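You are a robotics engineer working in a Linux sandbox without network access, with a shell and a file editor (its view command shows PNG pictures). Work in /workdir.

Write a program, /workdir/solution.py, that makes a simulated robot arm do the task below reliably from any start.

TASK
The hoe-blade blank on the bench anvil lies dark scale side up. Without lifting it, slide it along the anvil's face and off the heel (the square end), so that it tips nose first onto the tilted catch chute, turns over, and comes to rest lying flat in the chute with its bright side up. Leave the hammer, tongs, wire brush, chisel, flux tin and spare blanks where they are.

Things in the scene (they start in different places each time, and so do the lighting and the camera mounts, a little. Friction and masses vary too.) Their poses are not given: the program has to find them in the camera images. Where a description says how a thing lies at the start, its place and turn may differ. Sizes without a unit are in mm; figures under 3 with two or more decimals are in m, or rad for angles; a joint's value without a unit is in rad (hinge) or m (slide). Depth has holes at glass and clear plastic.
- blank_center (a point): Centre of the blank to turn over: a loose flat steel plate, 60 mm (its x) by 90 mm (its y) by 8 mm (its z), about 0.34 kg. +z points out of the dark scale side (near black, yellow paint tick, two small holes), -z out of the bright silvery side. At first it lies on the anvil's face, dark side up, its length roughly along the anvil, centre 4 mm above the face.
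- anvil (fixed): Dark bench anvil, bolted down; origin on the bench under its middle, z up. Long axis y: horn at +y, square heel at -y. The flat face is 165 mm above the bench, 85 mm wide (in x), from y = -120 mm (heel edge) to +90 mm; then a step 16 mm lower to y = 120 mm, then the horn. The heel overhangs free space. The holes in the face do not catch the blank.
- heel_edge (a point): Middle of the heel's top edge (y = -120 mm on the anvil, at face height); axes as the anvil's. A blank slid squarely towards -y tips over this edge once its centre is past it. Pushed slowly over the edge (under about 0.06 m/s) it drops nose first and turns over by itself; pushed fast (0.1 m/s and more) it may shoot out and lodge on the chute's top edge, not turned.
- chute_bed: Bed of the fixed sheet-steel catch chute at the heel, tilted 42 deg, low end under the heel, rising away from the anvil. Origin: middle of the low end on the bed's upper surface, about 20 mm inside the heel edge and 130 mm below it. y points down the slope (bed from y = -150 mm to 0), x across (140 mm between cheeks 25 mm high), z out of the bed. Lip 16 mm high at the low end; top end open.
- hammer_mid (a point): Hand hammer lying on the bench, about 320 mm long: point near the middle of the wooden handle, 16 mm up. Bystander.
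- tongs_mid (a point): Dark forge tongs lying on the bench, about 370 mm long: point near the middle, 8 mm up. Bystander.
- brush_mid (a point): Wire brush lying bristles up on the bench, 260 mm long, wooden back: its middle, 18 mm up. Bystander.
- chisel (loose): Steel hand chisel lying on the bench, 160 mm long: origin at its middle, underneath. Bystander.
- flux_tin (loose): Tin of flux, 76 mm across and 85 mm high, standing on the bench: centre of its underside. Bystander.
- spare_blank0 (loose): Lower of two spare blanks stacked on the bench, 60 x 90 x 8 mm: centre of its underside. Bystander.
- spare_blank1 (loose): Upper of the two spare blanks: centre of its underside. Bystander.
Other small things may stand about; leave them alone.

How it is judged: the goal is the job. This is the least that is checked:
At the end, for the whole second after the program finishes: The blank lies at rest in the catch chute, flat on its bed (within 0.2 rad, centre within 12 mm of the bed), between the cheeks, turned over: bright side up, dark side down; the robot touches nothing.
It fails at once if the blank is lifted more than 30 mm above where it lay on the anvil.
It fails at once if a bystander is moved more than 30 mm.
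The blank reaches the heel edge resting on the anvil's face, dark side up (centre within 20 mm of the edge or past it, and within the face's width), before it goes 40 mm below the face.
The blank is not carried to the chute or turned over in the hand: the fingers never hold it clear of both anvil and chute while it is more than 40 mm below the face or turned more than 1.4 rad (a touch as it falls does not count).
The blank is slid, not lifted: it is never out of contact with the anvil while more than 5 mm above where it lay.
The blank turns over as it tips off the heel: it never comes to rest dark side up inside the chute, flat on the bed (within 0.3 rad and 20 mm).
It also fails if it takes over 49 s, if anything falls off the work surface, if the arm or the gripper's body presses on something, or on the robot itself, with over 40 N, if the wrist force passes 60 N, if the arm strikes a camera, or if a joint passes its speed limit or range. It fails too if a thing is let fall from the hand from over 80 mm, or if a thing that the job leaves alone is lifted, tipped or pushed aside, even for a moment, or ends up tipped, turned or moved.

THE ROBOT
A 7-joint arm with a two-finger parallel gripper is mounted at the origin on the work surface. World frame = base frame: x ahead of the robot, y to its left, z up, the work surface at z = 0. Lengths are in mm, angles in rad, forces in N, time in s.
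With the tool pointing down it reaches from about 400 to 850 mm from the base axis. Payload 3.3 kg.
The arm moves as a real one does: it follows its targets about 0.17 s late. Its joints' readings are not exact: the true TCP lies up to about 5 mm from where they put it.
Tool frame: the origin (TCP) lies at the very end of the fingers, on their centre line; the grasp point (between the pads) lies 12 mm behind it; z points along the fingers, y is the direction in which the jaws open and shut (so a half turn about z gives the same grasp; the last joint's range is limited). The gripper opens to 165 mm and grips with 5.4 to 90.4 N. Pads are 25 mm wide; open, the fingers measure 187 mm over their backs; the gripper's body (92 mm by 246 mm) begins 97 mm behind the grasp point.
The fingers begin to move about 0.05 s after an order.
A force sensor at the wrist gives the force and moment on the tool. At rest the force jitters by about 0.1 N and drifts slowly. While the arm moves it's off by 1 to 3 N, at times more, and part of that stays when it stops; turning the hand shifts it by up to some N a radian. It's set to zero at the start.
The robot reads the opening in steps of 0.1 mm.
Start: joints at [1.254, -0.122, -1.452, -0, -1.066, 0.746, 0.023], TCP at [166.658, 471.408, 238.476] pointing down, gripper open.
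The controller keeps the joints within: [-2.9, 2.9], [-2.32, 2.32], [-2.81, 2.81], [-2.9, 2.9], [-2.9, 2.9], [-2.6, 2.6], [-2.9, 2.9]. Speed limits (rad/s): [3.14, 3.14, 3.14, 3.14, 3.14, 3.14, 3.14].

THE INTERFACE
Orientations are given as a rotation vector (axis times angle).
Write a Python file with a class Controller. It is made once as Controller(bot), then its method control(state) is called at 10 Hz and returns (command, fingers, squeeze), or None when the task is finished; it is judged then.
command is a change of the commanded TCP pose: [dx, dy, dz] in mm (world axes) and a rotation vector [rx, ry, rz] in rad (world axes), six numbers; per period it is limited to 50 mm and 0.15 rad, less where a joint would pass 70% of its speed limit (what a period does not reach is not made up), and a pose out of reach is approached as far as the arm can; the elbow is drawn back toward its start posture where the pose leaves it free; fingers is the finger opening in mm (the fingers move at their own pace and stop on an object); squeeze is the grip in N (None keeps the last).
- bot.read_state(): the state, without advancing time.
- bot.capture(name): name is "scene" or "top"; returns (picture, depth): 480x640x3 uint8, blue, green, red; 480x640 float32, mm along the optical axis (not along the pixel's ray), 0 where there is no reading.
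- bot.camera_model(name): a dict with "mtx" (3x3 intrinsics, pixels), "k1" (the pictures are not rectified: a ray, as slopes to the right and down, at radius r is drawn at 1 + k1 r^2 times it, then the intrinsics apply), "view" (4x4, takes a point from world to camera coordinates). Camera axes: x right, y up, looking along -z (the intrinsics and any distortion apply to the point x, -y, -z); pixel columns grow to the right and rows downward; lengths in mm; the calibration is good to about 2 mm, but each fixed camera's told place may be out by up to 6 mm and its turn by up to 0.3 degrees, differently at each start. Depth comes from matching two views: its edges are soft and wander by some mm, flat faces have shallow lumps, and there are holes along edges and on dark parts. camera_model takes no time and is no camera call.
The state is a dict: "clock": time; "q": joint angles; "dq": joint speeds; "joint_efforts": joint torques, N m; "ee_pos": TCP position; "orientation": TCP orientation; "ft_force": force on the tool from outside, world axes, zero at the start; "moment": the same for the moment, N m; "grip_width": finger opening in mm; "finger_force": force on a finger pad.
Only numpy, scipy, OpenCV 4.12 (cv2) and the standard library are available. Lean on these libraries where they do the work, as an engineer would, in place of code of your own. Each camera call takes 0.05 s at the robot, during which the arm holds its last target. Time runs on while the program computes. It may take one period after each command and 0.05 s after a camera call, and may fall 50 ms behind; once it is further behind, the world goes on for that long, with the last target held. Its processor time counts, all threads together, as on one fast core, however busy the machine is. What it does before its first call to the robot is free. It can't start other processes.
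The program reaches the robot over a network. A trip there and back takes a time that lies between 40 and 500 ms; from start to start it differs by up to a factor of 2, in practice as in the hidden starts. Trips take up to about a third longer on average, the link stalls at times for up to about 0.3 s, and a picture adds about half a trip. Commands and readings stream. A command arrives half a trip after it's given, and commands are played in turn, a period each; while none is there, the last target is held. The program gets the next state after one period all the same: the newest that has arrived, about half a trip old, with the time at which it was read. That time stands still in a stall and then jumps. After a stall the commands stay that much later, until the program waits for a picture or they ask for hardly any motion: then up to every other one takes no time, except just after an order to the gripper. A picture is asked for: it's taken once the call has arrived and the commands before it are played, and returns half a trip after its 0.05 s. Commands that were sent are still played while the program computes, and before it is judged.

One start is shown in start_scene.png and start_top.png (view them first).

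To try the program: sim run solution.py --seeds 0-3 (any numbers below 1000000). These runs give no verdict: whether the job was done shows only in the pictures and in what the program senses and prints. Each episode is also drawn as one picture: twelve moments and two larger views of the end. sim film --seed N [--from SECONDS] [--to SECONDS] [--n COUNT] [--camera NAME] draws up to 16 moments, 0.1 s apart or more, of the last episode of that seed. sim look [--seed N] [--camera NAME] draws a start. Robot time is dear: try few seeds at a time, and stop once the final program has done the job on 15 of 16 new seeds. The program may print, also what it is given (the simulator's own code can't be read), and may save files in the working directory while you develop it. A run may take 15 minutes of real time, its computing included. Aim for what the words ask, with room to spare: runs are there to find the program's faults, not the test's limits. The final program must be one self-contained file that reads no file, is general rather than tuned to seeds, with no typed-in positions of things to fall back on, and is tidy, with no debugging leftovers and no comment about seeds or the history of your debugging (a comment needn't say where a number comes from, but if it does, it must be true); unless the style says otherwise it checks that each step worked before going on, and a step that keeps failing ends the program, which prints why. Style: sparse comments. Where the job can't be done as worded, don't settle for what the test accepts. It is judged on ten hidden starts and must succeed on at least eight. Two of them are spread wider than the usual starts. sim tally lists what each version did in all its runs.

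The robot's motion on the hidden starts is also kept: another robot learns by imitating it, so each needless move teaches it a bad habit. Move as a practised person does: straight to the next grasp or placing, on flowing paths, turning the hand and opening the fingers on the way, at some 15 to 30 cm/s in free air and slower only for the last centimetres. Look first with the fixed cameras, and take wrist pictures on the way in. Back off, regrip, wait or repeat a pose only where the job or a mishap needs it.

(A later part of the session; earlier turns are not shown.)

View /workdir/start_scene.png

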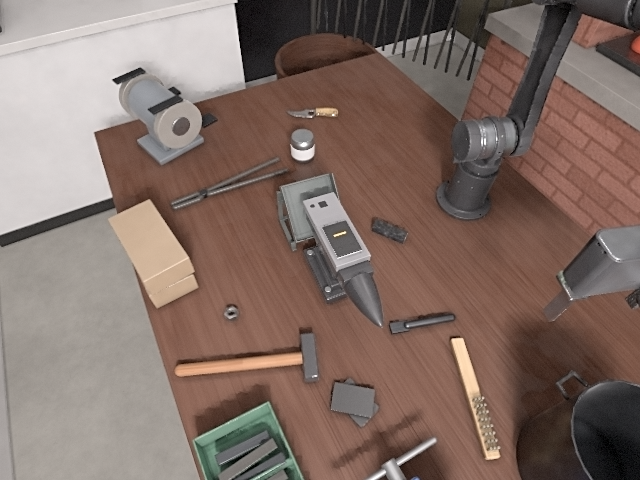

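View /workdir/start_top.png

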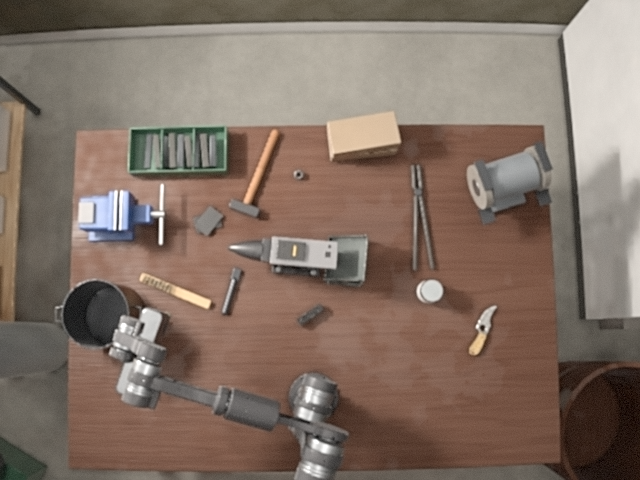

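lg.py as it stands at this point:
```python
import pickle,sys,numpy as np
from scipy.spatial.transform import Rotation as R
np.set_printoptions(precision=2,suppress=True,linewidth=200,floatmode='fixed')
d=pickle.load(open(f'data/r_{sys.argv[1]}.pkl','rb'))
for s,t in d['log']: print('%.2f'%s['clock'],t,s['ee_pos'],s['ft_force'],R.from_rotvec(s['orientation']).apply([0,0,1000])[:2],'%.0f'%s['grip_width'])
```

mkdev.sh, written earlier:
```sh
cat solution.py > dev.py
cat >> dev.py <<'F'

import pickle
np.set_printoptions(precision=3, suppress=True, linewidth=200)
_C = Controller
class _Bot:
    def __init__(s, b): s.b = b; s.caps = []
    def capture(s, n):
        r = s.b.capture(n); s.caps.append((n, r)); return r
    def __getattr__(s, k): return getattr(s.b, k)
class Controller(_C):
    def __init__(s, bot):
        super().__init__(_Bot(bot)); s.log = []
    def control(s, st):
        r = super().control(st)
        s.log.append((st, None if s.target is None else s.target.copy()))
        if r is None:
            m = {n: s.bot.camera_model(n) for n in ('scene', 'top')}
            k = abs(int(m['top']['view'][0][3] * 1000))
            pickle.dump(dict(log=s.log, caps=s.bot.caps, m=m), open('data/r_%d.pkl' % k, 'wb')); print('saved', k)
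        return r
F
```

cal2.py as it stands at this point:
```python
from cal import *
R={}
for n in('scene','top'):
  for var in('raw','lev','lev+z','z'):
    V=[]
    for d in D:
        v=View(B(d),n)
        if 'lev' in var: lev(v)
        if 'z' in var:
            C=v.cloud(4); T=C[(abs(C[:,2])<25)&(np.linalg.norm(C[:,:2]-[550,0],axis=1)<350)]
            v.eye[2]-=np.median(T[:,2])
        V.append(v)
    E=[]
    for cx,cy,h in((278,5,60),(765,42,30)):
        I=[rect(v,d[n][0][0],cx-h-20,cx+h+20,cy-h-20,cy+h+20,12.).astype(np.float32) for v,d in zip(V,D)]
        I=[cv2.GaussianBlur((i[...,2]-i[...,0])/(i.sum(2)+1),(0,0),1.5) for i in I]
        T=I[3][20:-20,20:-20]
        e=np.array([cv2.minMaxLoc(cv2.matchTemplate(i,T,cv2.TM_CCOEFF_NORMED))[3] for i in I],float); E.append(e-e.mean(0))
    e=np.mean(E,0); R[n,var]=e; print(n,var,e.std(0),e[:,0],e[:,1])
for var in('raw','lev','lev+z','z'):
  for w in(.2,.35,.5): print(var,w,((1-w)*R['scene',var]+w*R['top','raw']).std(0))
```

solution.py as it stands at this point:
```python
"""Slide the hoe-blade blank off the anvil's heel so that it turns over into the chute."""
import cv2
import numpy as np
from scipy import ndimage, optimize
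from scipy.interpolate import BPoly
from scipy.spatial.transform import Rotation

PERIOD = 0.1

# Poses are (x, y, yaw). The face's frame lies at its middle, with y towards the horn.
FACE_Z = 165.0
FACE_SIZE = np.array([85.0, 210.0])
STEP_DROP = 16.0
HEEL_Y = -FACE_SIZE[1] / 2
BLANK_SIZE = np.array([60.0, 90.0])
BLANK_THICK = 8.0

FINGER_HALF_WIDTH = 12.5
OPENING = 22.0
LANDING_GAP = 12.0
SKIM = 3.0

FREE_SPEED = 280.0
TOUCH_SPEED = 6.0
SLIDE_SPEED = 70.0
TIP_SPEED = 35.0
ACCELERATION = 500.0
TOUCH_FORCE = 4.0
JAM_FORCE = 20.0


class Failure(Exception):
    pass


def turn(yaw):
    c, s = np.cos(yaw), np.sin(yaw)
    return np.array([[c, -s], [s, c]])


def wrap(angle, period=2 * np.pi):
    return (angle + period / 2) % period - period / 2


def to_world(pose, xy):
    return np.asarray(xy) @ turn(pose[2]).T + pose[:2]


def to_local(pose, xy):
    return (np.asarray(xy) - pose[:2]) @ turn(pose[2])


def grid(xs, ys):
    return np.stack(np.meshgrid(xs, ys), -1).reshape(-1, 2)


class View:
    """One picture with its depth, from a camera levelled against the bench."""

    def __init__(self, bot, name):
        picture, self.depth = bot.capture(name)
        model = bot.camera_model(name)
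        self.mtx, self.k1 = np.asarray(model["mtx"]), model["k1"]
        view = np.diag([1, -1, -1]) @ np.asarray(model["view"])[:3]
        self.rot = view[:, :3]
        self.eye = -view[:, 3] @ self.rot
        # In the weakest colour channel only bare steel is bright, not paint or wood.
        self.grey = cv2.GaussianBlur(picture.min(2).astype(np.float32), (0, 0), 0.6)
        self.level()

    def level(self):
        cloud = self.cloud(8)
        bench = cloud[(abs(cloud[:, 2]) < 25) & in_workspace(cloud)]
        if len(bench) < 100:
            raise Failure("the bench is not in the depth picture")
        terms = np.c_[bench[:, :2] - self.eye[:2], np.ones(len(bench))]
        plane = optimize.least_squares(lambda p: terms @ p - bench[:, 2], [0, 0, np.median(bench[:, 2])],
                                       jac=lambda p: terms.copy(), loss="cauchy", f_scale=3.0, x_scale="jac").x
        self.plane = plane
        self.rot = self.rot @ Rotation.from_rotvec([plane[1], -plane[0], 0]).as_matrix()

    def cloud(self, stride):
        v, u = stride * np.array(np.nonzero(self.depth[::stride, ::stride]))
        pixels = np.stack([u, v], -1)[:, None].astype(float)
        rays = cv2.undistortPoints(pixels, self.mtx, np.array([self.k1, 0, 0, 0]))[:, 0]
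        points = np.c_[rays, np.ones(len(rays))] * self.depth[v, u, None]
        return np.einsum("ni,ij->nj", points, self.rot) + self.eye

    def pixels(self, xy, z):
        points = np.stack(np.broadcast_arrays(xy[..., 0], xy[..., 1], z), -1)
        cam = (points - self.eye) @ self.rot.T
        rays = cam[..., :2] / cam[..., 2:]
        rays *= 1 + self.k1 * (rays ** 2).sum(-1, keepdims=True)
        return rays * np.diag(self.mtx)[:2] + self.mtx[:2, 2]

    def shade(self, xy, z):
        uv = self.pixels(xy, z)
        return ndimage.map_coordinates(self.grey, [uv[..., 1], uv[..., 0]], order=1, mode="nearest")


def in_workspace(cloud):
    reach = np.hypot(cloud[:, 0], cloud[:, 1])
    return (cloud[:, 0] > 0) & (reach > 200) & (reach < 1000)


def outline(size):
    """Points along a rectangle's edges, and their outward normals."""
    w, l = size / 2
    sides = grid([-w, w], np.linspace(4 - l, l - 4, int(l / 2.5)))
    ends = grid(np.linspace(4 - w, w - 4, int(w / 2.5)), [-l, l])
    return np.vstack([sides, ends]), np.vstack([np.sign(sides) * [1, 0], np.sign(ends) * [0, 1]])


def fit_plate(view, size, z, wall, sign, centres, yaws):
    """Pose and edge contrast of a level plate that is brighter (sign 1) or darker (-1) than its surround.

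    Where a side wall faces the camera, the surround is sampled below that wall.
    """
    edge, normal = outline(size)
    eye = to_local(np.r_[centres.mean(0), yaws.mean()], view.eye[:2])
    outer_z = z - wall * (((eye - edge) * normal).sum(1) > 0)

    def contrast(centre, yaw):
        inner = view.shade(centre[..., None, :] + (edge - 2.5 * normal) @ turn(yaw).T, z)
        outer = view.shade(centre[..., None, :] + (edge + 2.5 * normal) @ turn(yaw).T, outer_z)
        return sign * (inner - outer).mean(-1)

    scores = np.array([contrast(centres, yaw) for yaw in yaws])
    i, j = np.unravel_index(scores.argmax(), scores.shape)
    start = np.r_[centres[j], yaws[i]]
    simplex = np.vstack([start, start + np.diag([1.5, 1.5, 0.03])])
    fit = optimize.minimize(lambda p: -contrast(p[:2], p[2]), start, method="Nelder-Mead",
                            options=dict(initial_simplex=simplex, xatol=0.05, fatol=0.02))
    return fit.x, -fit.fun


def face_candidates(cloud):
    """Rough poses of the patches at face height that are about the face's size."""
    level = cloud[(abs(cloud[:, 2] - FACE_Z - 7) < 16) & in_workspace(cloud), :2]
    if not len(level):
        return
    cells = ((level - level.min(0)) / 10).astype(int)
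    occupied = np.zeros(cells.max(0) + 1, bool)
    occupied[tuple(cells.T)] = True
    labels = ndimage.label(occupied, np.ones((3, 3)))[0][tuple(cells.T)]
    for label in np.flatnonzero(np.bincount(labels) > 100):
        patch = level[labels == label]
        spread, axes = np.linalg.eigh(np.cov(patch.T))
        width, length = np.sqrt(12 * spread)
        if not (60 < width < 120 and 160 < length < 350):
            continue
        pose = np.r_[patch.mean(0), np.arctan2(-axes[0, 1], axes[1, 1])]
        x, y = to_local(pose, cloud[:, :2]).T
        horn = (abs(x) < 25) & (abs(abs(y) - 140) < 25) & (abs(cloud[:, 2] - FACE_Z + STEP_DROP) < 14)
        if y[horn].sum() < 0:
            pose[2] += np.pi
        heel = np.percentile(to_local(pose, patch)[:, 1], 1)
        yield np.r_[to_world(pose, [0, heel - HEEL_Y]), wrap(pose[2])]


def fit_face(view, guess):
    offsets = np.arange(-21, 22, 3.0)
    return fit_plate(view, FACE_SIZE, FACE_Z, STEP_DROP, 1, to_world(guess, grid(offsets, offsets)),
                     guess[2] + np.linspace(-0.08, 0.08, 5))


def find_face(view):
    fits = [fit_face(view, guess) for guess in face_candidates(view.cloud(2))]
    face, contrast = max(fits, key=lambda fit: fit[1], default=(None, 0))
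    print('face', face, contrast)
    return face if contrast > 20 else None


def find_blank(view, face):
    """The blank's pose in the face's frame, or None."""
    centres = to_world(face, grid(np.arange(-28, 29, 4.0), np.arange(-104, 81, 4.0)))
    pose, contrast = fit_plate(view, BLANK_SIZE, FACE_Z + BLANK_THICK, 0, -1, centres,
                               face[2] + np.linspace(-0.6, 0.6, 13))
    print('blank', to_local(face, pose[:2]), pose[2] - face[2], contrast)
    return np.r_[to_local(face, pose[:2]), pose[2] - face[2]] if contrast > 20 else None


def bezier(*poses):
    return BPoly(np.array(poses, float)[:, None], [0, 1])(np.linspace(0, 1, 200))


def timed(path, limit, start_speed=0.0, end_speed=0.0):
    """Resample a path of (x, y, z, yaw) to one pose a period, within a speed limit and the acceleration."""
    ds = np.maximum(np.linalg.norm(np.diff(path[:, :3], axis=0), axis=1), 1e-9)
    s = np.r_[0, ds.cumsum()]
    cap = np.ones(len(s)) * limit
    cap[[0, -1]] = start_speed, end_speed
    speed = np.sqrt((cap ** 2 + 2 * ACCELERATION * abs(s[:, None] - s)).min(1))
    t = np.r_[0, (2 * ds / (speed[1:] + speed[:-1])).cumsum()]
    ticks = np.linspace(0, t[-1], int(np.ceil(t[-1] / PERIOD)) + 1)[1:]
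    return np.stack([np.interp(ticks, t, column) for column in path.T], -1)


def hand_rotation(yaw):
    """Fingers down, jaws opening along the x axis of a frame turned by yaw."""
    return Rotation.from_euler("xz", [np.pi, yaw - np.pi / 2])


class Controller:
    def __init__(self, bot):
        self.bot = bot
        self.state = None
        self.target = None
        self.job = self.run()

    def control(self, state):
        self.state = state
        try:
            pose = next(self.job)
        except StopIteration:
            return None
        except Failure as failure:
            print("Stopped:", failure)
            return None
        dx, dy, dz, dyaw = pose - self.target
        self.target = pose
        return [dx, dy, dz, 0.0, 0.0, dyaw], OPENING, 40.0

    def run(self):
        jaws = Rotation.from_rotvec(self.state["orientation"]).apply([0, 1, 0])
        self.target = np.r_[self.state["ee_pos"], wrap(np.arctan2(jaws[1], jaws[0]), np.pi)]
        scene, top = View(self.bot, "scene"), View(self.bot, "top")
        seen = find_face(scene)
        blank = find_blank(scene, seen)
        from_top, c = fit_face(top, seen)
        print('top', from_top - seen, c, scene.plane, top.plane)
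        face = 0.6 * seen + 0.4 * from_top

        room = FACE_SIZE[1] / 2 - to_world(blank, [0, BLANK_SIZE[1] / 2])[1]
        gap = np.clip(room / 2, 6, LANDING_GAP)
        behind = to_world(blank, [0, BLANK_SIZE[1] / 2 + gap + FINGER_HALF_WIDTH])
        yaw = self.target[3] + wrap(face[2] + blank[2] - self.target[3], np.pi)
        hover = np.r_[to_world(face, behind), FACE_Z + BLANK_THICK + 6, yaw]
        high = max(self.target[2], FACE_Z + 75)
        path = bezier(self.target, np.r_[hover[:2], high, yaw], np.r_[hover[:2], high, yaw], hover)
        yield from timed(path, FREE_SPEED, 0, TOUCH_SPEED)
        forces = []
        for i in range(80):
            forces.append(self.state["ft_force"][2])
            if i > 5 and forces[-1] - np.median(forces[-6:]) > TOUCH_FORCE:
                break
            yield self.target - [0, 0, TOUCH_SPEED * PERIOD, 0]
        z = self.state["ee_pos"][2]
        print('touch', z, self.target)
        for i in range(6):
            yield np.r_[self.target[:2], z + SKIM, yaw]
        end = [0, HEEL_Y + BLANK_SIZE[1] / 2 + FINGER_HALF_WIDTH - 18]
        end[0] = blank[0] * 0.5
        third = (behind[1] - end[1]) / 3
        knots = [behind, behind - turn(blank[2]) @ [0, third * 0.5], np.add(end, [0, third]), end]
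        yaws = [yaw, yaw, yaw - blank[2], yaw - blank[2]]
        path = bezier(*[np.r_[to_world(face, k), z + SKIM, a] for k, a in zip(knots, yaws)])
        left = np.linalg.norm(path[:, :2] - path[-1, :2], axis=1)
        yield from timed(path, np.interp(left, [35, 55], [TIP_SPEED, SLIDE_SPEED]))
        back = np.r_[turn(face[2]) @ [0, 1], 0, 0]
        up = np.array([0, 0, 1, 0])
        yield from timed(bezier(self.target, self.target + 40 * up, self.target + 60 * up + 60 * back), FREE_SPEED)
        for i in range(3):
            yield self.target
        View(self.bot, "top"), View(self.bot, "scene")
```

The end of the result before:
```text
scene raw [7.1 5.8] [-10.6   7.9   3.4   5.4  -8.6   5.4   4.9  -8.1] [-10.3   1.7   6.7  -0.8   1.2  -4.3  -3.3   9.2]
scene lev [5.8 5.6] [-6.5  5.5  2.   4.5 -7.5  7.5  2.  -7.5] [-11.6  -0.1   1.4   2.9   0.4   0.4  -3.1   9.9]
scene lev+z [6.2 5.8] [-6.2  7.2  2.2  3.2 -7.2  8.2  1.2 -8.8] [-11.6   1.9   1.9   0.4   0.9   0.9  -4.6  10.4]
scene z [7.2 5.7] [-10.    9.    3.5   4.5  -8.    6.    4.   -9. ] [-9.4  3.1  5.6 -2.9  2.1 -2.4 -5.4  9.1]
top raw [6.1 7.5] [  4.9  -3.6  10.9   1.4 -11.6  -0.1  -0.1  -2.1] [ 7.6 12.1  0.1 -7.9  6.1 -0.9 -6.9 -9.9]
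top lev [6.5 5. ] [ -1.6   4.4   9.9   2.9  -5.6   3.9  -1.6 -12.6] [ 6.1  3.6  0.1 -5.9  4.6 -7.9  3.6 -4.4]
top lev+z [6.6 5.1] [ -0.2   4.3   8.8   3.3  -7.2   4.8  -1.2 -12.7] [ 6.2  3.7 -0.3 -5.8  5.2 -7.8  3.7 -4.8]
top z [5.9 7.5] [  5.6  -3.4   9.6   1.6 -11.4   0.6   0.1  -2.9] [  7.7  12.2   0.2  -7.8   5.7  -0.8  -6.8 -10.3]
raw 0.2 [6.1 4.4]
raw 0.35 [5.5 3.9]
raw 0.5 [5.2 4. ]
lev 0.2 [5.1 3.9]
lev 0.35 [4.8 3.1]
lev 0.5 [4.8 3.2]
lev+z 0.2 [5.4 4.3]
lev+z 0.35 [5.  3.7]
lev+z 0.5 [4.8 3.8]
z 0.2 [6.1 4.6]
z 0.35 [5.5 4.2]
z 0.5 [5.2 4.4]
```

```bash
cd /workdir; python3 - <<'E'
s=open('cal2.py').read()
s=s.replace("E.append(e-e.mean(0))","sc=np.array([cv2.matchTemplate(i,T,cv2.TM_CCOEFF_NORMED).max() for i in I]); e[(sc<.85)|(abs(e-20).max(1)>19)]=np.nan; E.append(e-np.nanmean(e,0)); var=='raw' and print('   ',sc*10,E[-1].T.ravel())").replace("np.mean(E,0)","np.nanmean(E,0)")
open('cal2.py','w').write(s)
E
python3 cal2.py
```

```text
    [ 9.7  9.8  9.9 10.   9.9  9.8  8.9  4.1] [-9.   7.   2.   3.  -5.   2.   0.   nan -3.6  3.4  8.4  0.4 -1.6 -3.6 -3.6  nan]
    [ 4.3  8.8  9.8 10.   2.3  9.   9.3  9.2] [ nan  2.  -2.   1.   nan  2.   3.  -6.   nan  1.2  6.2 -0.8  nan -3.8 -1.8 -0.8]
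scene raw [4.5 3.4] [-9.   4.5  0.   2.  -5.   2.   1.5 -6. ] [-3.6  2.3  7.3 -0.2 -1.6 -3.7 -2.7 -0.8]
scene lev [2.8 2.4] [-4.9  2.2 -1.3  1.2 -1.9  4.2 -1.3 -3.7] [-4.9  0.2  1.7  3.2 -0.9  0.7 -2.8 -0.7]
scene lev+z [3.  2.3] [-3.7  3.7 -1.3 -0.3 -1.7  4.7 -2.3 -3.8] [-3.6  2.2  2.2  0.7 -0.6  1.2 -4.3  0. ]
scene z [4.3 3.4] [-8.1  5.4 -0.1  0.9 -4.1  2.4  0.4 -6. ] [-2.6  3.7  6.2 -2.3 -0.6 -1.8 -4.8  1. ]
    [ 9.6  9.8  9.9 10.   9.9  9.8  9.8  2.4] [ 2.   nan  9.  -1.  -7.  -2.  -1.   nan  5.2  nan  2.2 -5.8  2.2  2.2 -5.8  nan]
    [ 4.9  8.5  9.8 10.   5.1  9.5  9.7  9.8] [ nan  nan  8.  -1.   nan -3.  -4.   0.   nan  nan  3.6 -4.4  nan  1.6 -2.4  1.6]
top raw [nan nan] [ 2.   nan  8.5 -1.  -7.  -2.5 -2.5  0. ] [ 5.2  nan  2.9 -5.1  2.2  1.9 -4.1  1.6]
top lev [5.1 4. ] [-5.6  2.3  7.8  0.8 -2.6  1.8 -3.7 -9.8] [-0.1  5.   1.5 -4.5 -3.1 -6.5  5.   2.2]
top lev+z [5.  3.9] [ -5.4   2.2   6.7   1.2  -3.4   2.7  -3.3 -10.2] [-0.3  5.   1.  -4.5 -2.3 -6.5  5.   2.3]
top z [nan nan] [ 2.2  nan  7.4 -0.6 -6.8 -1.6 -2.1 -1.4] [ 5.3  nan  3.1 -4.9  1.3  2.1 -3.9  0.8]
raw 0.2 [nan nan]
raw 0.35 [nan nan]
raw 0.5 [nan nan]
lev 0.2 [nan nan]
lev 0.35 [nan nan]
lev 0.5 [nan nan]
lev+z 0.2 [nan nan]
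lev+z 0.35 [nan nan]
lev+z 0.5 [nan nan]
z 0.2 [nan nan]
z 0.35 [nan nan]
z 0.5 [nan nan]
/workdir/cal2.py:19: RuntimeWarning: Mean of empty slice
  e=np.nanmean(E,0); R[n,var]=e; print(n,var,e.std(0),e[:,0],e[:,1])
```

```bash
cd /workdir; python3 - <<'E'
s=open('solution.py').read()
a=s.index('FINGER_HALF_WIDTH ='); b=s.index('class Failure')
s=s[:a]+'''CHUTE_TILT = np.radians(42)
CHUTE_FOOT_Y = HEEL_Y + 20
CHUTE_FOOT_Z = FACE_Z - 130
MIN_CONTRAST = 18.0

FINGER_HALF_WIDTH = 12.5
OPENING = 24.0  # two spaced fingertips keep the blank square as they push
SQUEEZE = 40.0
TCP_ERROR = 5.0
SKIM = 2.5  # fingertips above the face while sliding
OVERRUN = 15.0  # how far past the heel edge the blank's centre is pushed
TRAVEL_Z = FACE_Z + 60

FREE_SPEED = 280.0
TOUCH_SPEED = 14.0
SLIDE_SPEED = 80.0
TIP_SPEED = 35.0
ACCELERATION = 500.0
TOUCH_LEAD = 3.5
TOUCH_FORCE = 4.0
JAM_FORCE = 20.0
ATTEMPTS = 3

UP = np.array([0.0, 0.0, 1.0, 0.0])


'''+s[b:]

a=s.index('class View'); b=s.index('    def level')
s=s[:a]+'''class Camera:
    """A fixed camera, levelled against the bench, with its latest picture."""

    def __init__(self, bot, name):
        self.bot, self.name = bot, name
        model = bot.camera_model(name)
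        self.mtx, self.k1 = np.asarray(model["mtx"]), model["k1"]
        view = np.diag([1, -1, -1]) @ np.asarray(model["view"])[:3]
        self.rot = view[:, :3]
        self.eye = -view[:, 3] @ self.rot
        self.capture()
        self.level()

    def capture(self):
        picture, self.depth = self.bot.capture(self.name)
        # In the weakest colour channel bare steel is bright, while yellow paint and wood are not.
        self.grey = cv2.GaussianBlur(picture.min(2).astype(np.float32), (0, 0), 0.6)

'''+s[b:]
s=s.replace("        self.plane = plane\n","").replace("    print('face', face, contrast)\n","").replace("    print('blank', to_local(face, pose[:2]), pose[2] - face[2], contrast)\n","").replace("contrast > 20","contrast > MIN_CONTRAST")
a=s.index('def fit_plate'); s=s[:a]+s[a:].replace('view','camera')
s=s.replace('''    return face if contrast > MIN_CONTRAST else None
''','''    if contrast < MIN_CONTRAST:
        raise Failure("the anvil's face was not found")
    return face
''')
s=s.replace('def bezier','''def chute_shades(camera, face):
    """Brightness just above the chute's bed, where it is clear of the heel, in cells of 10 square mm."""
    x, slope = grid(np.arange(-62, 63, 4.0), np.arange(45, 130, 2.5)).T
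    y, z = turn(-CHUTE_TILT) @ [-slope, np.full(len(x), BLANK_THICK)]
    return camera.shade(to_world(face, np.c_[x, CHUTE_FOOT_Y + y]), CHUTE_FOOT_Z + z)


def bezier''')
s=s[:s.index('def hand_rotation')]+'''class Controller:
    """Hand poses are (x, y, z, yaw): fingers down, jaws opening in the direction yaw."""

    def __init__(self, bot):
        self.bot = bot
        self.state = None
        self.history = []
        self.target = None
        self.face = None
        self.job = self.run()

    def control(self, state):
        self.state = state
        self.history.append(state)
        try:
            pose = next(self.job)
        except StopIteration:
            return None
        except Failure as failure:
            print("Stopped:", failure)
            return None
        dx, dy, dz, dyaw = pose - self.target
        self.target = pose
        return [dx, dy, dz, 0.0, 0.0, dyaw], OPENING, SQUEEZE

    def run(self):
        jaws = Rotation.from_rotvec(self.state["orientation"]).apply([0, 1, 0])
        self.target = home = np.r_[self.state["ee_pos"], wrap(np.arctan2(jaws[1], jaws[0]), np.pi)]
        scene, top = Camera(self.bot, "scene"), Camera(self.bot, "top")
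        scene_face = find_face(scene)
        top_face, contrast = fit_face(top, scene_face)
        if contrast < MIN_CONTRAST:
            top_face = scene_face
        self.face = 0.75 * scene_face + 0.25 * top_face
        empty_chute = chute_shades(top, top_face)

        for attempt in range(ATTEMPTS):
            if attempt:
                print("No bright side in the chute; looking at the face again.")
                yield from timed(bezier(self.target, (self.target + home) / 2), FREE_SPEED)
                scene.capture()
            blank = find_blank(scene, scene_face)
            if blank is None:
                raise Failure("the blank is seen neither on the face nor bright side up in the chute")
            yield from self.approach(blank)
            face_z = yield from self.find_face_height()
            yield from self.slide(blank, face_z + SKIM)
            yield from self.withdraw()
            top.capture()
            if (chute_shades(top, top_face) > 1.3 * empty_chute + 10).sum() > 80:
                print("Done: the blank lies bright side up in the chute.")
                return
        raise Failure(f"the blank is not in the chute after {ATTEMPTS} pushes")

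    def hand_pose(self, xy, z, yaw):
        """The hand pose for a place and yaw given in the face's frame."""
        yaw = self.target[3] + wrap(self.face[2] + yaw - self.target[3], np.pi)
        return np.r_[to_world(self.face, xy), z, yaw]

    def recent(self, key, count):
        return np.array([state[key] for state in self.history[-count:]])

    def approach(self, blank):
        """Swing in and down to just above the strip of face behind the blank."""
        room = FACE_SIZE[1] / 2 - to_world(blank, [0, BLANK_SIZE[1] / 2])[1]
        gap = np.clip(0.55 * room, 7, 14)
        behind = to_world(blank, [0, BLANK_SIZE[1] / 2 + gap + FINGER_HALF_WIDTH])
        above = self.hand_pose(behind, max(self.target[2], TRAVEL_Z), blank[2])
        hover = self.hand_pose(behind, FACE_Z + BLANK_THICK + 1, blank[2])
        path = bezier(self.target, above, above, hover)
        poses = timed(path, FREE_SPEED, end_speed=TOUCH_SPEED)
        yield from poses[:-7]
        # The resting arm sags below its target, so the target's true height shows only under way.
        trail = self.recent("ee_pos", 7)
        nearest = cdist(trail[:, :2], path[:, :2]).argmin(1)
        self.target = self.target + UP * np.median(trail[:, 2] - path[nearest, 2])
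        yield from poses[-7:]

    def touch_down(self):
        """Lower the fingertips until they touch, and return their height then."""
        for _ in range(80):
            z = self.state["ee_pos"][2]
            load = self.state["ft_force"][2] - np.median(self.recent("ft_force", 15)[:, 2])
            if load > TOUCH_FORCE and z < FACE_Z + BLANK_THICK + TCP_ERROR:
                return z
            if z < FACE_Z - STEP_DROP - 2 * TCP_ERROR:
                break
            # Leading the last reading by so little bounds the force however late the link is.
            yield self.target - UP * np.clip(self.target[2] - z + TOUCH_LEAD, 0, TOUCH_SPEED * PERIOD)
        yield from self.withdraw()
        raise Failure("the fingertips did not meet the anvil")

    def find_face_height(self):
        """The face's height as the arm reads it: the blank is too thin to push without knowing it."""
        z = yield from self.touch_down()
        if z > FACE_Z + 0.55 * BLANK_THICK:
            print("Touched at the height of the blank's top; setting down further back.")
            clear = np.r_[self.target[:2], z + SKIM, self.target[3]]
            back = np.r_[turn(self.face[2]) @ [0, 9], 0, 0]
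            yield clear
            yield from timed(bezier(clear, clear + back, clear + back - SKIM * UP), SLIDE_SPEED)
            z = yield from self.touch_down()
        if z < FACE_Z - STEP_DROP / 2:
            print("Touched the step behind the face.")
            z += STEP_DROP
        if abs(z - FACE_Z) > TCP_ERROR + 2:
            yield from self.withdraw()
            raise Failure(f"the fingertips touched something {z - FACE_Z:+.0f} mm from the face's height")
        return z

    def slide(self, blank, z):
        """Push the blank over the heel, steering it square and towards the middle on the way."""
        for _ in range(15):
            yield np.r_[self.target[:2], min(z, self.target[2] + SLIDE_SPEED * PERIOD), self.target[3]]
            if self.state["ee_pos"][2] > z - SKIM - 1:
                break
        start = to_local(self.face, self.target[:2])
        end = np.array([blank[0] / 2, HEEL_Y - OVERRUN + BLANK_SIZE[1] / 2 + FINGER_HALF_WIDTH])
        length = start[1] - end[1]
        path = bezier(self.hand_pose(start, z, blank[2]),
                      self.hand_pose(start - turn(blank[2]) @ [0, length / 6], z, blank[2]),
                      self.hand_pose(end + [0, length / 2], z, 0),
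                      self.hand_pose(end + [0, length / 4], z, 0),
                      self.hand_pose(end, z, 0))
        to_edge = np.linalg.norm(path[:, :2] - path[-1, :2], axis=1) - OVERRUN
        free = np.median(self.recent("ft_force", 25), axis=0)
        for pose in timed(path, np.interp(to_edge, [20, 40], [TIP_SPEED, SLIDE_SPEED])):
            if np.linalg.norm((self.state["ft_force"] - free)[:2]) > JAM_FORCE:
                print("The push met resistance; backing off.")
                return
            yield pose

    def withdraw(self):
        """Rise and draw back over the step, which leaves the chute open to the top camera."""
        above = np.r_[self.target[:2], TRAVEL_Z, self.target[3]]
        clear = self.hand_pose([0, FACE_SIZE[1] / 2], TRAVEL_Z, 0)
        yield from timed(bezier(self.target, above, above, clear), FREE_SPEED)
'''
s=s.replace("from scipy.spatial.transform","from scipy.spatial.distance import cdist\nfrom scipy.spatial.transform")
s=s.replace("def timed(path, limit, start_speed=0.0, end_speed=0.0)","def timed(path, limit, end_speed=0.0)").replace("= start_speed, end_speed","= 0.0, end_speed")
open('solution.py','w').write(s)
m=open('mkdev.sh').read().replace("m=m)","m=m, face=s.face)")
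open('mkdev.sh','w').write(m)
E
cat > rep.py <<'E'
import pickle,sys,re
from solution import *
np.set_printoptions(precision=2,suppress=True,linewidth=200)
class B:
    def __init__(s,d): s.d=d; s.c=list(d['caps'])
    def capture(s,n):
        i=[c[0] for c in s.c].index(n); s.last=s.c.pop(i)[1]; return s.last
    def camera_model(s,n): return s.d['m'][n]
txt=open(sys.argv[1]).read(); tiles=[]
for seed,k in re.findall(r'seed (\d+): .*?saved (\d+)',txt,re.S):
    d=pickle.load(open(f'data/r_{k}.pkl','rb')); b=B(d)
    s,t=Camera(b,'scene'),Camera(b,'top'); f=find_face(s); bl=find_blank(s,f); tf,_=fit_face(t,f)
    e=chute_shades(t,tf); dark=np.median(t.shade(to_world(tf,to_world(bl,grid(np.arange(-20,21,4.),np.arange(-35,36,4.)))),173.)); fs=np.percentile(t.shade(to_world(tf,grid(np.arange(-30,31,4.),np.arange(-95,96,4.))),165.),75)
    t.capture(); a=chute_shades(t,tf); m=a>1.3*e+10
    P=np.array([x['ee_pos'] for x,_ in d['log']]); F=np.array([x['ft_force'] for x,_ in d['log']])
    i=F[:,2].argmax(); L=to_local(d['face'],P[:,:2]); past=-47.5-L[:,1]; j=i+past[i:].argmax()
    r=i+4+F[i+4:j+3,2].argmax()
    print(seed,k,'face',f,'blank',bl,'touch z %.1f F %.0f skim %.1f..%.1f'%(P[i,2],F[i,2],P[i+5:j-1,2].min()-P[i,2],P[i+5:j-2,2].max()-P[i,2]),'maxFz %.1f at %.0f end %.0f'%(F[r,2],past[r],past[j]),'cells',m.sum(),'bright %.0f dark %.0f face %.0f bed %.0f'%(np.sort(a)[-100],dark,fs,np.sort(e)[-100]))
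    u,v=t.pixels(to_world(tf,[0,-125.]),100.).astype(int)
    im=cv2.resize(b.last[0][v-40:v+40,u-40:u+40],None,fx=4.5,fy=4.5,interpolation=cv2.INTER_CUBIC); cv2.putText(im,seed,(5,22),0,.8,(0,255,255),2); tiles.append(im)
while len(tiles)%4: tiles.append(tiles[0]*0)
cv2.imwrite('v0.png',np.vstack([np.hstack(tiles[i:i+4]) for i in range(0,len(tiles),4)]))
E
sh mkdev.sh; (sim run dev.py --seeds 1; sim run dev.py --seeds 5-7) | tee o1.txt; python3 rep.py o1.txt
```

View /workdir/v0.png

```text
seed 1: ran (11.17 s, 0.18 s of it while the program computed)
  peaks (forces smoothed over 0.04 s; joint_speed as a share of its limit): {'wrist_N': 10.09, 'joint_speed': 0.31}
  printed:
    Done: the blank lies bright side up in the chute.
    saved 23842
seed 1 drawn, picture: /workdir/pics/film_10_1.png
1 run
seed 5: ran (11.52 s, 0.18 s of it while the program computed)
  peaks (forces smoothed over 0.04 s; joint_speed as a share of its limit): {'wrist_N': 10.61, 'joint_speed': 0.18}
  printed:
    Done: the blank lies bright side up in the chute.
    saved 4592
seed 6: ran (10.1 s, 0.14 s of it while the program computed)
  peaks (forces smoothed over 0.04 s; joint_speed as a share of its limit): {'wrist_N': 14.91, 'joint_speed': 0.26}
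  printed:
    Done: the blank lies bright side up in the chute.
    saved 19192
seed 7: ran (9.75 s, 0.21 s of it while the program computed)
  peaks (forces smoothed over 0.04 s; joint_speed as a share of its limit): {'wrist_N': 13.14, 'joint_speed': 0.19}
  printed:
    Done: the blank lies bright side up in the chute.
    saved 2291
seed 5 drawn, picture: /workdir/pics/film_13_5.png
seed 6 drawn, picture: /workdir/pics/film_13_6.png
seed 7 drawn, picture: /workdir/pics/film_13_7.png
3 run
1 23842 face [621.12  12.6    0.45] blank [ -1.04 -16.37   0.02] touch z 165.2 F 10 skim 2.7..4.2 maxFz 2.8 at 9 end 17 cells 304 bright 231 dark 118 face 200 bed 116
5 4592 face [588.86  67.53  -0.21] blank [-8.86 44.26 -0.1 ] touch z 165.0 F 11 skim 2.1..4.4 maxFz 3.2 at 13 end 16 cells 339 bright 172 dark 112 face 189 bed 145
6 19192 face [491.49  32.42  -0.12] blank [  4.38 -12.16   0.13] touch z 165.1 F 15 skim 1.4..2.7 maxFz 2.7 at 12 end 16 cells 341 bright 233 dark 90 face 150 bed 122
7 2291 face [460.56  95.66  -0.28] blank [ 6.32  9.89 -0.08] touch z 165.2 F 13 skim 1.6..3.0 maxFz 2.7 at 10 end 17 cells 314 bright 177 dark 120 face 208 bed 159
```

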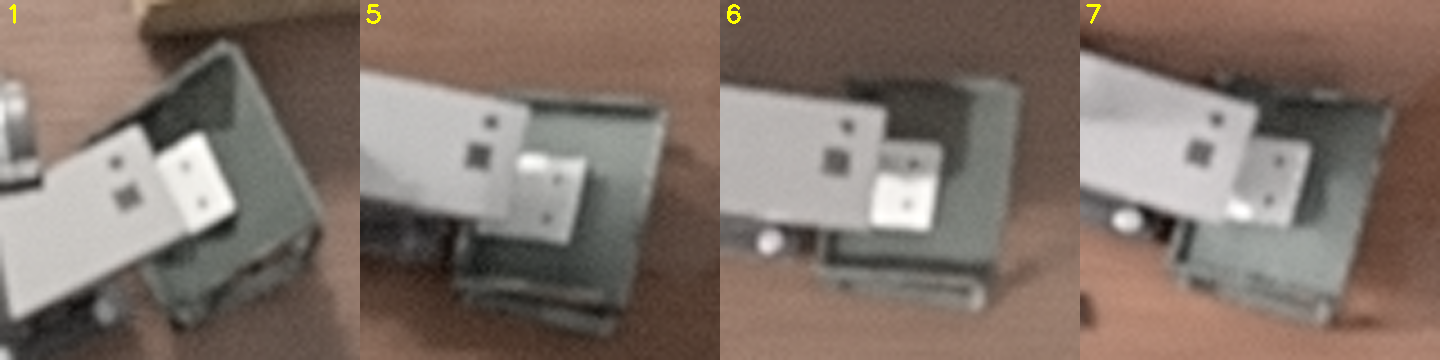

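```bash
cd /workdir; python3 lg.py 19192 | sed -n '14,200p'
cat > t3.py <<'E'
import pickle
from solution import *
np.set_printoptions(precision=1,suppress=True,linewidth=200)
class B:
    def __init__(s,d): s.d=d; s.c=list(d['caps'])
    def capture(s,n):
        i=[c[0] for c in s.c].index(n); return s.c.pop(i)[1]
    def camera_model(s,n): return s.d['m'][n]
for k in (23842,4592,19192,2291):
    d=pickle.load(open(f'data/r_{k}.pkl','rb')); b=B(d)
    s,t=Camera(b,'scene'),Camera(b,'top'); f=find_face(s); bl=find_blank(s,f); tf,_=fit_face(t,f)
    x, slope = grid(np.arange(-62, 63, 4.0), np.arange(45, 130, 2.5)).T
    y, z = turn(-CHUTE_TILT) @ [-slope, np.full(len(x), BLANK_THICK)]
    u,v=t.pixels(to_world(tf, np.c_[x, CHUTE_FOOT_Y + y]), CHUTE_FOOT_Z + z).round().astype(int).T
    dark=np.median(t.shade(to_world(tf,to_world(bl,outline(BLANK_SIZE*.7)[0])),173.))
    e=chute_shades(t,tf); d0=t.depth[v,u]; t.capture(); a=chute_shades(t,tf); d1=t.depth[v,u]; m=a>1.3*e+10
    print(k,np.percentile((d0-d1)[m],[10,50,90]),np.percentile(a[m]/dark*10,[10,50,90]),np.percentile(slope[m],[5,95]),np.percentile(x[m],[3,97]))
E
python3 t3.py
```

```text
1.82 [364.09 240.88 234.71  -0.13] [262.10 362.62 238.63] [-0.93  0.10 -0.12] [0.84 2.37] 24
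1.93 [381.85 220.22 234.16  -0.11] [279.88 342.08 238.57] [-0.47  0.91 -1.11] [1.01 2.36] 24
2.02 [399.60 199.57 233.38  -0.09] [297.68 321.48 238.48] [-0.14  0.12 -0.46] [1.15 2.28] 24
2.12 [417.34 178.92 232.24  -0.07] [313.97 302.57 238.33] [-0.70 -0.11 -0.93] [1.24 2.18] 24
2.23 [435.07 158.30 230.52  -0.05] [333.23 280.25 238.10] [ 0.77  0.44 -1.56] [1.39 2.11] 24
2.32 [452.73 137.75 227.74  -0.03] [348.85 260.80 237.85] [0.22 0.34 0.23] [1.34 1.88] 24
2.42 [469.84 117.85 222.76  -0.01] [364.91 239.07 236.21] [ 1.01  1.16 -1.14] [-2.22 -0.74] 24
2.52 [483.28 102.21 213.69  -0.00] [381.82 218.14 235.38] [ 1.95 -1.54  0.91] [-4.04 -1.69] 24
2.62 [489.82  94.60 199.22   0.01] [401.54 196.33 234.48] [-0.17  0.83  1.34] [-2.49 -0.58] 24
2.72 [491.04  93.19 186.19   0.01] [418.29 177.85 233.23] [ 1.33  0.85 -1.70] [-1.02  0.24] 24
2.81 [491.15  93.06 177.73   0.01] [434.88 159.27 230.50] [-1.35 -2.25  0.80] [0.12 0.74] 24
2.92 [491.15  93.05 174.00   0.01] [453.42 137.16 225.63] [-0.96 -0.12 -2.40] [-0.66  0.45] 24
3.02 [491.15  93.05 174.00   0.01] [469.36 116.89 218.95] [ 0.06 -2.23  0.14] [-0.15 -1.16] 24
3.12 [491.15  93.05 174.00   0.01] [482.22 103.25 209.18] [0.45 0.07 2.11] [ 2.86 -0.03] 24
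3.22 [491.15  93.05 174.00   0.01] [487.74  97.03 198.42] [ 1.18 -0.19  1.25] [3.13 0.05] 24
3.32 [491.15  93.05 174.00   0.01] [489.76  94.31 187.16] [-0.17  0.03 -0.17] [ 1.15 -0.37] 24
3.42 [491.15  93.05 174.00   0.01] [490.44  93.72 179.50] [-0.70  0.79  0.18] [ 0.07 -0.39] 24
3.52 [491.15  93.05 172.60   0.01] [490.82  93.84 175.74] [ 0.07 -0.19 -1.09] [-0.04 -0.14] 24
3.62 [491.15  93.05 171.22   0.01] [491.15  93.93 174.72] [-0.46 -0.03  0.08] [ 0.42 -0.01] 24
3.73 [491.15  93.05 170.73   0.01] [491.32  93.97 174.23] [-0.38 -0.05  0.13] [0.66 0.05] 24
3.83 [491.15  93.05 169.90   0.01] [491.37  94.00 173.40] [-0.52 -0.07  0.10] [0.67 0.08] 24
3.92 [491.15  93.05 168.64   0.01] [491.27  93.96 172.14] [-0.23  0.22 -0.62] [0.29 0.05] 24
4.03 [491.15  93.05 167.64   0.01] [491.22  93.87 171.14] [-0.48  0.01 -0.09] [ 0.05 -0.01] 24
4.12 [491.15  93.05 166.80   0.01] [491.26  93.82 170.30] [-0.56  0.04 -0.24] [ 0.08 -0.01] 24
4.22 [491.15  93.05 165.87   0.01] [491.26  93.79 169.37] [-0.30  0.28  0.12] [ 0.07 -0.01] 24
4.32 [491.15  93.05 164.80   0.01] [491.24  93.78 168.30] [-0.46  0.19  0.18] [-0.01 -0.01] 24
4.42 [491.15  93.05 163.84   0.01] [491.23  93.76 167.34] [-0.71  0.46 -0.14] [-0.03 -0.03] 24
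4.53 [491.15  93.05 162.84   0.01] [491.25  93.75 166.34] [-0.62 -0.23  0.15] [ 0.01 -0.02] 24
4.62 [491.15  93.05 161.85   0.01] [491.24  93.75 165.35] [-0.46 -0.01  0.24] [ 0.00 -0.03] 24
4.72 [491.15  93.05 167.73   0.01] [491.24  93.76 165.23] [-0.85  0.07  7.28] [-0.15 -0.08] 24
4.83 [491.16  90.72 167.73   0.01] [491.25  93.75 165.17] [-1.77  0.01 12.25] [-0.28 -0.11] 24
4.92 [491.17  84.03 167.73   0.00] [491.24  93.75 165.14] [-2.49 -0.23 14.97] [-0.27 -0.13] 24
5.03 [491.10  76.31 167.73  -0.01] [491.24  93.76 165.20] [-1.37  0.21  8.83] [-0.41 -0.12] 24
5.12 [490.96  68.60 167.73  -0.02] [491.24  93.74 165.23] [-0.48 -0.09  5.79] [-0.46 -0.15] 24
5.22 [490.76  60.89 167.73  -0.04] [491.78  91.87 165.29] [-1.73  1.79  0.48] [0.41 2.51] 24
5.33 [490.49  53.18 167.73  -0.05] [491.98  84.70 165.97] [-0.03  0.35 -1.05] [0.19 1.55] 24
5.42 [490.15  45.48 167.73  -0.06] [491.97  77.58 166.51] [ 0.69  0.76 -1.58] [0.35 1.48] 24
5.52 [489.74  37.77 167.73  -0.08] [491.30  69.43 166.77] [0.33 1.77 0.35] [-0.55  1.31] 24
5.62 [489.26  30.07 167.73  -0.09] [490.75  60.44 167.10] [-0.00  1.58 -0.00] [-0.91  0.78] 24
5.72 [488.73  22.62 167.73  -0.10] [490.22  52.30 167.32] [-0.30  2.18 -0.23] [-1.21  0.38] 24
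5.82 [488.24  16.48 167.73  -0.10] [489.95  45.07 167.42] [-1.05  1.33 -0.35] [-0.86  0.25] 24
5.92 [487.80  11.54 167.73  -0.11] [489.63  37.30 167.49] [-0.17  1.66 -0.96] [-0.47  0.17] 24
6.02 [487.44   7.56 167.73  -0.11] [489.20  29.68 167.52] [-0.84  0.67 -1.22] [-0.28  0.04] 24
6.12 [487.11   4.17 167.73  -0.11] [488.68  22.23 167.53] [-0.52  0.93 -0.63] [-0.18 -0.06] 24
6.22 [486.77   0.81 167.73  -0.12] [488.27  16.90 167.54] [-0.70  1.66  0.24] [-0.10 -0.07] 24
6.33 [486.42  -2.54 167.73  -0.12] [487.85  11.74 167.56] [-0.15  2.03 -1.04] [-0.00 -0.05] 24
6.42 [486.05  -5.90 167.73  -0.12] [487.53   8.12 167.57] [-0.06  2.16 -0.36] [ 0.08 -0.02] 24
6.53 [485.68  -9.25 167.73  -0.12] [487.18   4.27 167.60] [-0.48  1.79 -0.84] [ 0.17 -0.01] 24
6.62 [485.29 -12.61 167.73  -0.12] [486.85   0.87 167.61] [-0.32  1.10 -0.79] [ 0.22 -0.00] 24
6.72 [484.90 -15.96 167.73  -0.12] [486.50  -2.50 167.61] [ 0.32  2.84 -0.16] [0.24 0.01] 24
6.83 [484.50 -19.31 167.73  -0.12] [486.15  -5.86 167.64] [0.42 2.06 0.74] [0.29 0.02] 24
6.92 [484.10 -22.66 167.73  -0.12] [485.79  -9.22 167.65] [0.28 2.19 0.90] [0.33 0.03] 24
7.02 [483.69 -26.01 167.73  -0.12] [485.46 -12.29 167.67] [-0.19  2.60  0.88] [0.41 0.04] 24
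7.12 [483.43 -28.14 167.73  -0.12] [485.10 -15.64 167.71] [-0.30  3.20  1.21] [0.49 0.05] 24
7.22 [483.43 -28.14 170.22  -0.12] [484.70 -19.25 167.75] [0.17 3.04 0.89] [0.59 0.07] 24
7.33 [483.43 -28.10 177.69  -0.12] [484.29 -22.53 167.77] [0.14 3.49 2.32] [0.58 0.08] 24
7.42 [483.49 -27.55 190.13  -0.12] [483.99 -25.19 167.88] [0.25 3.78 2.69] [0.67 0.08] 24
7.53 [484.00 -22.84 206.74  -0.12] [483.65 -26.56 168.12] [0.77 2.75 1.12] [0.43 0.08] 24
7.62 [486.00  -4.60 218.70  -0.12] [482.32 -27.35 171.01] [-0.06  0.06 -1.50] [-3.03 -0.25] 24
7.72 [488.89  21.88 222.94  -0.12] [480.63 -28.34 180.37] [-0.50 -0.44  0.12] [-7.87 -0.80] 24
7.83 [491.92  49.63 224.35  -0.12] [481.70 -27.99 194.21] [-0.97 -2.51 -0.32] [-5.98 -3.13] 24
7.92 [494.85  76.48 224.83  -0.12] [484.62 -17.74 207.74] [-0.59 -2.73  1.15] [ 0.04 -2.21] 24
8.02 [497.29  98.76 224.96  -0.12] [487.52   1.30 218.09] [ 0.60 -0.82 -0.17] [ 2.97 -2.02] 24
8.12 [499.18 116.09 224.99  -0.12] [489.93  27.80 223.30] [-0.95 -0.14  1.25] [ 1.89 -1.60] 24
8.22 [500.53 128.47 225.00  -0.12] [492.04  53.99 225.21] [ 0.44  1.12 -0.15] [-0.06 -1.42] 24
8.32 [501.34 135.90 225.00  -0.12] [495.03  80.14 226.00] [-0.44  0.07  1.23] [ 1.58 -0.92] 24
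8.42 [501.62 138.38 225.00  -0.12] [497.94  99.96 226.29] [-0.29  2.57  0.37] [4.21 0.56] 24
8.53 [501.62 138.38 225.00  -0.12] [499.39 117.60 226.32] [-0.87  1.34  0.78] [3.46 0.50] 24
23842 [-3.5 11.3 28.2] [14.7 19.4 20.4] [52.5 95. ] [-33.6  30. ]
4592 [-11.7   6.4  19.6] [11.7 14.3 18.2] [47.5 97.5] [-38.  18.]
19192 [-3.   9.2 24.2] [15.2 21.4 27. ] [47.5 92.5] [-30.  34.]
2291 [-7.4  4.2 16.3] [11.7 13.9 16.4] [46.6 92.5] [-22.  34.]
```

```bash
cd /workdir; python3 - <<'E'
s=open('solution.py').read()
a=s.index('def find_face('); b=s.index('def bezier')
s=s[:a]+'''def find_face(scene, top):
    """The face's pose as each of the two cameras sees it."""
    for camera in (scene, top):
        for guess in face_candidates(camera.cloud(2)):
            scene_face, scene_contrast = fit_face(scene, guess)
            top_face, top_contrast = fit_face(top, scene_face)
            if min(scene_contrast, top_contrast) > MIN_CONTRAST:
                return scene_face, top_face
    raise Failure("the anvil's face was not found")


def fit_blank(camera, face):
    """The blank's pose in the face's frame, and its edge contrast."""
    centres = to_world(face, grid(np.arange(-28, 29, 4.0), np.arange(-104, 81, 4.0)))
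    pose, contrast = fit_plate(camera, BLANK_SIZE, FACE_Z + BLANK_THICK, 0, -1, centres,
                               face[2] + np.linspace(-0.6, 0.6, 13))
    return np.r_[to_local(face, pose[:2]), pose[2] - face[2]], contrast


def scale_shade(camera, face, blank):
    """Brightness of the blank's dark side."""
    points = to_world(face, to_world(blank, outline(0.7 * BLANK_SIZE)[0]))
    return np.median(camera.shade(points, FACE_Z + BLANK_THICK))


def read_chute(camera, face):
    """Brightness and depth of the lower bed where it is clear of the heel, in cells of 10 square mm."""
    x, slope = grid(np.arange(-62, 63, 4.0), np.arange(45, 110, 2.5)).T
    y, z = turn(-CHUTE_TILT) @ [-slope, np.full(len(x), BLANK_THICK)]
    cells = to_world(face, np.c_[x, CHUTE_FOOT_Y + y]), CHUTE_FOOT_Z + z
    return camera.shade(*cells), camera.distance(*cells)


def lies_bright_side_up(before, after, dark):
    """Whether a patch brighter than the dark side has appeared, close above the bed."""
    bright = after[0] > np.maximum(1.3 * before[0] + 10, 1.15 * dark)
    return bright.sum() > 80 and np.median((before[1] - after[1])[bright]) < 25


'''+s[b:]
a=s.index('    def shade'); b=s.index('def in_workspace')
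s=s[:a]+'''    def sample(self, image, xy, z, order):
        uv = self.pixels(xy, z)
        return ndimage.map_coordinates(image, [uv[..., 1], uv[..., 0]], order=order, mode="nearest")

    def shade(self, xy, z):
        return self.sample(self.grey, xy, z, 1)

    def distance(self, xy, z):
        return self.sample(self.depth, xy, z, 0)


'''+s[b:]
a=s.index('        scene_face = find_face'); b=s.index('    def hand_pose')
s=s[:a]+'''        scene_face, top_face = find_face(scene, top)
        self.face = 0.75 * scene_face + 0.25 * top_face
        empty_chute = read_chute(top, top_face)

        for attempt in range(ATTEMPTS):
            if attempt:
                print("No bright side in the chute; looking at the face again.")
                yield from timed(bezier(self.target, (self.target + home) / 2), FREE_SPEED)
                scene.capture()
                top.capture()
            blank, contrast = max(fit_blank(scene, scene_face), fit_blank(top, top_face), key=lambda fit: fit[1])
            if contrast < MIN_CONTRAST:
                raise Failure("the blank is seen neither on the face nor bright side up in the chute")
            dark = scale_shade(top, top_face, blank)
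            yield from self.approach(blank)
            face_z = yield from self.find_face_height()
            yield from self.slide(blank, face_z + SKIM)
            yield from self.withdraw()
            top.capture()
            if lies_bright_side_up(empty_chute, read_chute(top, top_face), dark):
                print("Done: the blank lies bright side up in the chute.")
                return
        raise Failure(f"the blank is not bright side up in the chute after {ATTEMPTS} pushes")

'''+s[b:]
s=s.replace("FACE_Z + BLANK_THICK + 1, blank[2])","FACE_Z + TCP_ERROR + 1, blank[2])").replace("TOUCH_LEAD = 3.5","TOUCH_LEAD = 4.0")
s=s.replace("def slide(self, blank, z):","def slide(self, blank, z, overrun):").replace("HEEL_Y - OVERRUN +","HEEL_Y - overrun +").replace("axis=1) - OVERRUN","axis=1) - overrun").replace("self.slide(blank, face_z + SKIM)","self.slide(blank, face_z + SKIM, OVERRUN * (1 + attempt / 2))")
open('solution.py','w').write(s)
r=open('rep.py').read()
r=r.replace("f=find_face(s); bl=find_blank(s,f); tf,_=fit_face(t,f)","f,tf=find_face(s,t); bl,c1=fit_blank(s,f); b2,c2=fit_blank(t,tf)").replace("e=chute_shades(t,tf)","e,d0=read_chute(t,tf)").replace("a=chute_shades(t,tf); m=a>1.3*e+10","[t.capture() for c in list(b.c) if c[0]=='top']; a,d1=read_chute(t,tf); m=a>np.maximum(1.3*e+10,1.15*dark)").replace("'cells',m.sum(),","'con %.0f %.0f cells'%(c1,c2),m.sum(),'rise %.0f'%np.median((d0-d1)[m]),")
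open('rep.py','w').write(r)
E
sh mkdev.sh
for o in -13 17; do sed "s/^        empty_chute = /        self.face[:2] = to_world(self.face, [0, $o])\n&/" dev.py > dev_$o.py; done
(sim run dev_-13.py --seeds 4; sim run dev_17.py --seeds 5) | tee o2.txt; python3 rep.py o2.txt
```

View /workdir/v0.png

```text
seed 4: ran (12.25 s, 0.22 s of it while the program computed)
  peaks (forces smoothed over 0.04 s; joint_speed as a share of its limit): {'wrist_N': 11.47, 'joint_speed': 0.19}
  printed:
    Touched at the height of the blank's top; setting down further back.
    Done: the blank lies bright side up in the chute.
    saved 6604
seed 4 drawn, picture: /workdir/pics/film_14_4.png
1 run
seed 5: ran (13.23 s, 0.28 s of it while the program computed)
  peaks (forces smoothed over 0.04 s; joint_speed as a share of its limit): {'wrist_N': 10.05, 'joint_speed': 0.18}
  printed:
    Touched the step behind the face.
    Done: the blank lies bright side up in the chute.
    saved 4592
seed 5 drawn, picture: /workdir/pics/film_15_5.png
1 run
4 6604 face [ 653.81 -107.04   -0.41] blank [ 0.51 40.6  -0.05] touch z 165.0 F 12 skim 1.7..3.9 maxFz 4.1 at -1 end 16 con 66 35 cells 348 rise 3 bright 217 dark 100 face 182 bed 135
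5 4592 face [588.86  67.53  -0.21] blank [-8.86 44.26 -0.1 ] touch z 151.6 F 10 skim 16.7..21.3 maxFz 4.6 at -19 end 17 con 48 27 cells 313 rise 10 bright 181 dark 112 face 189 bed 143
```

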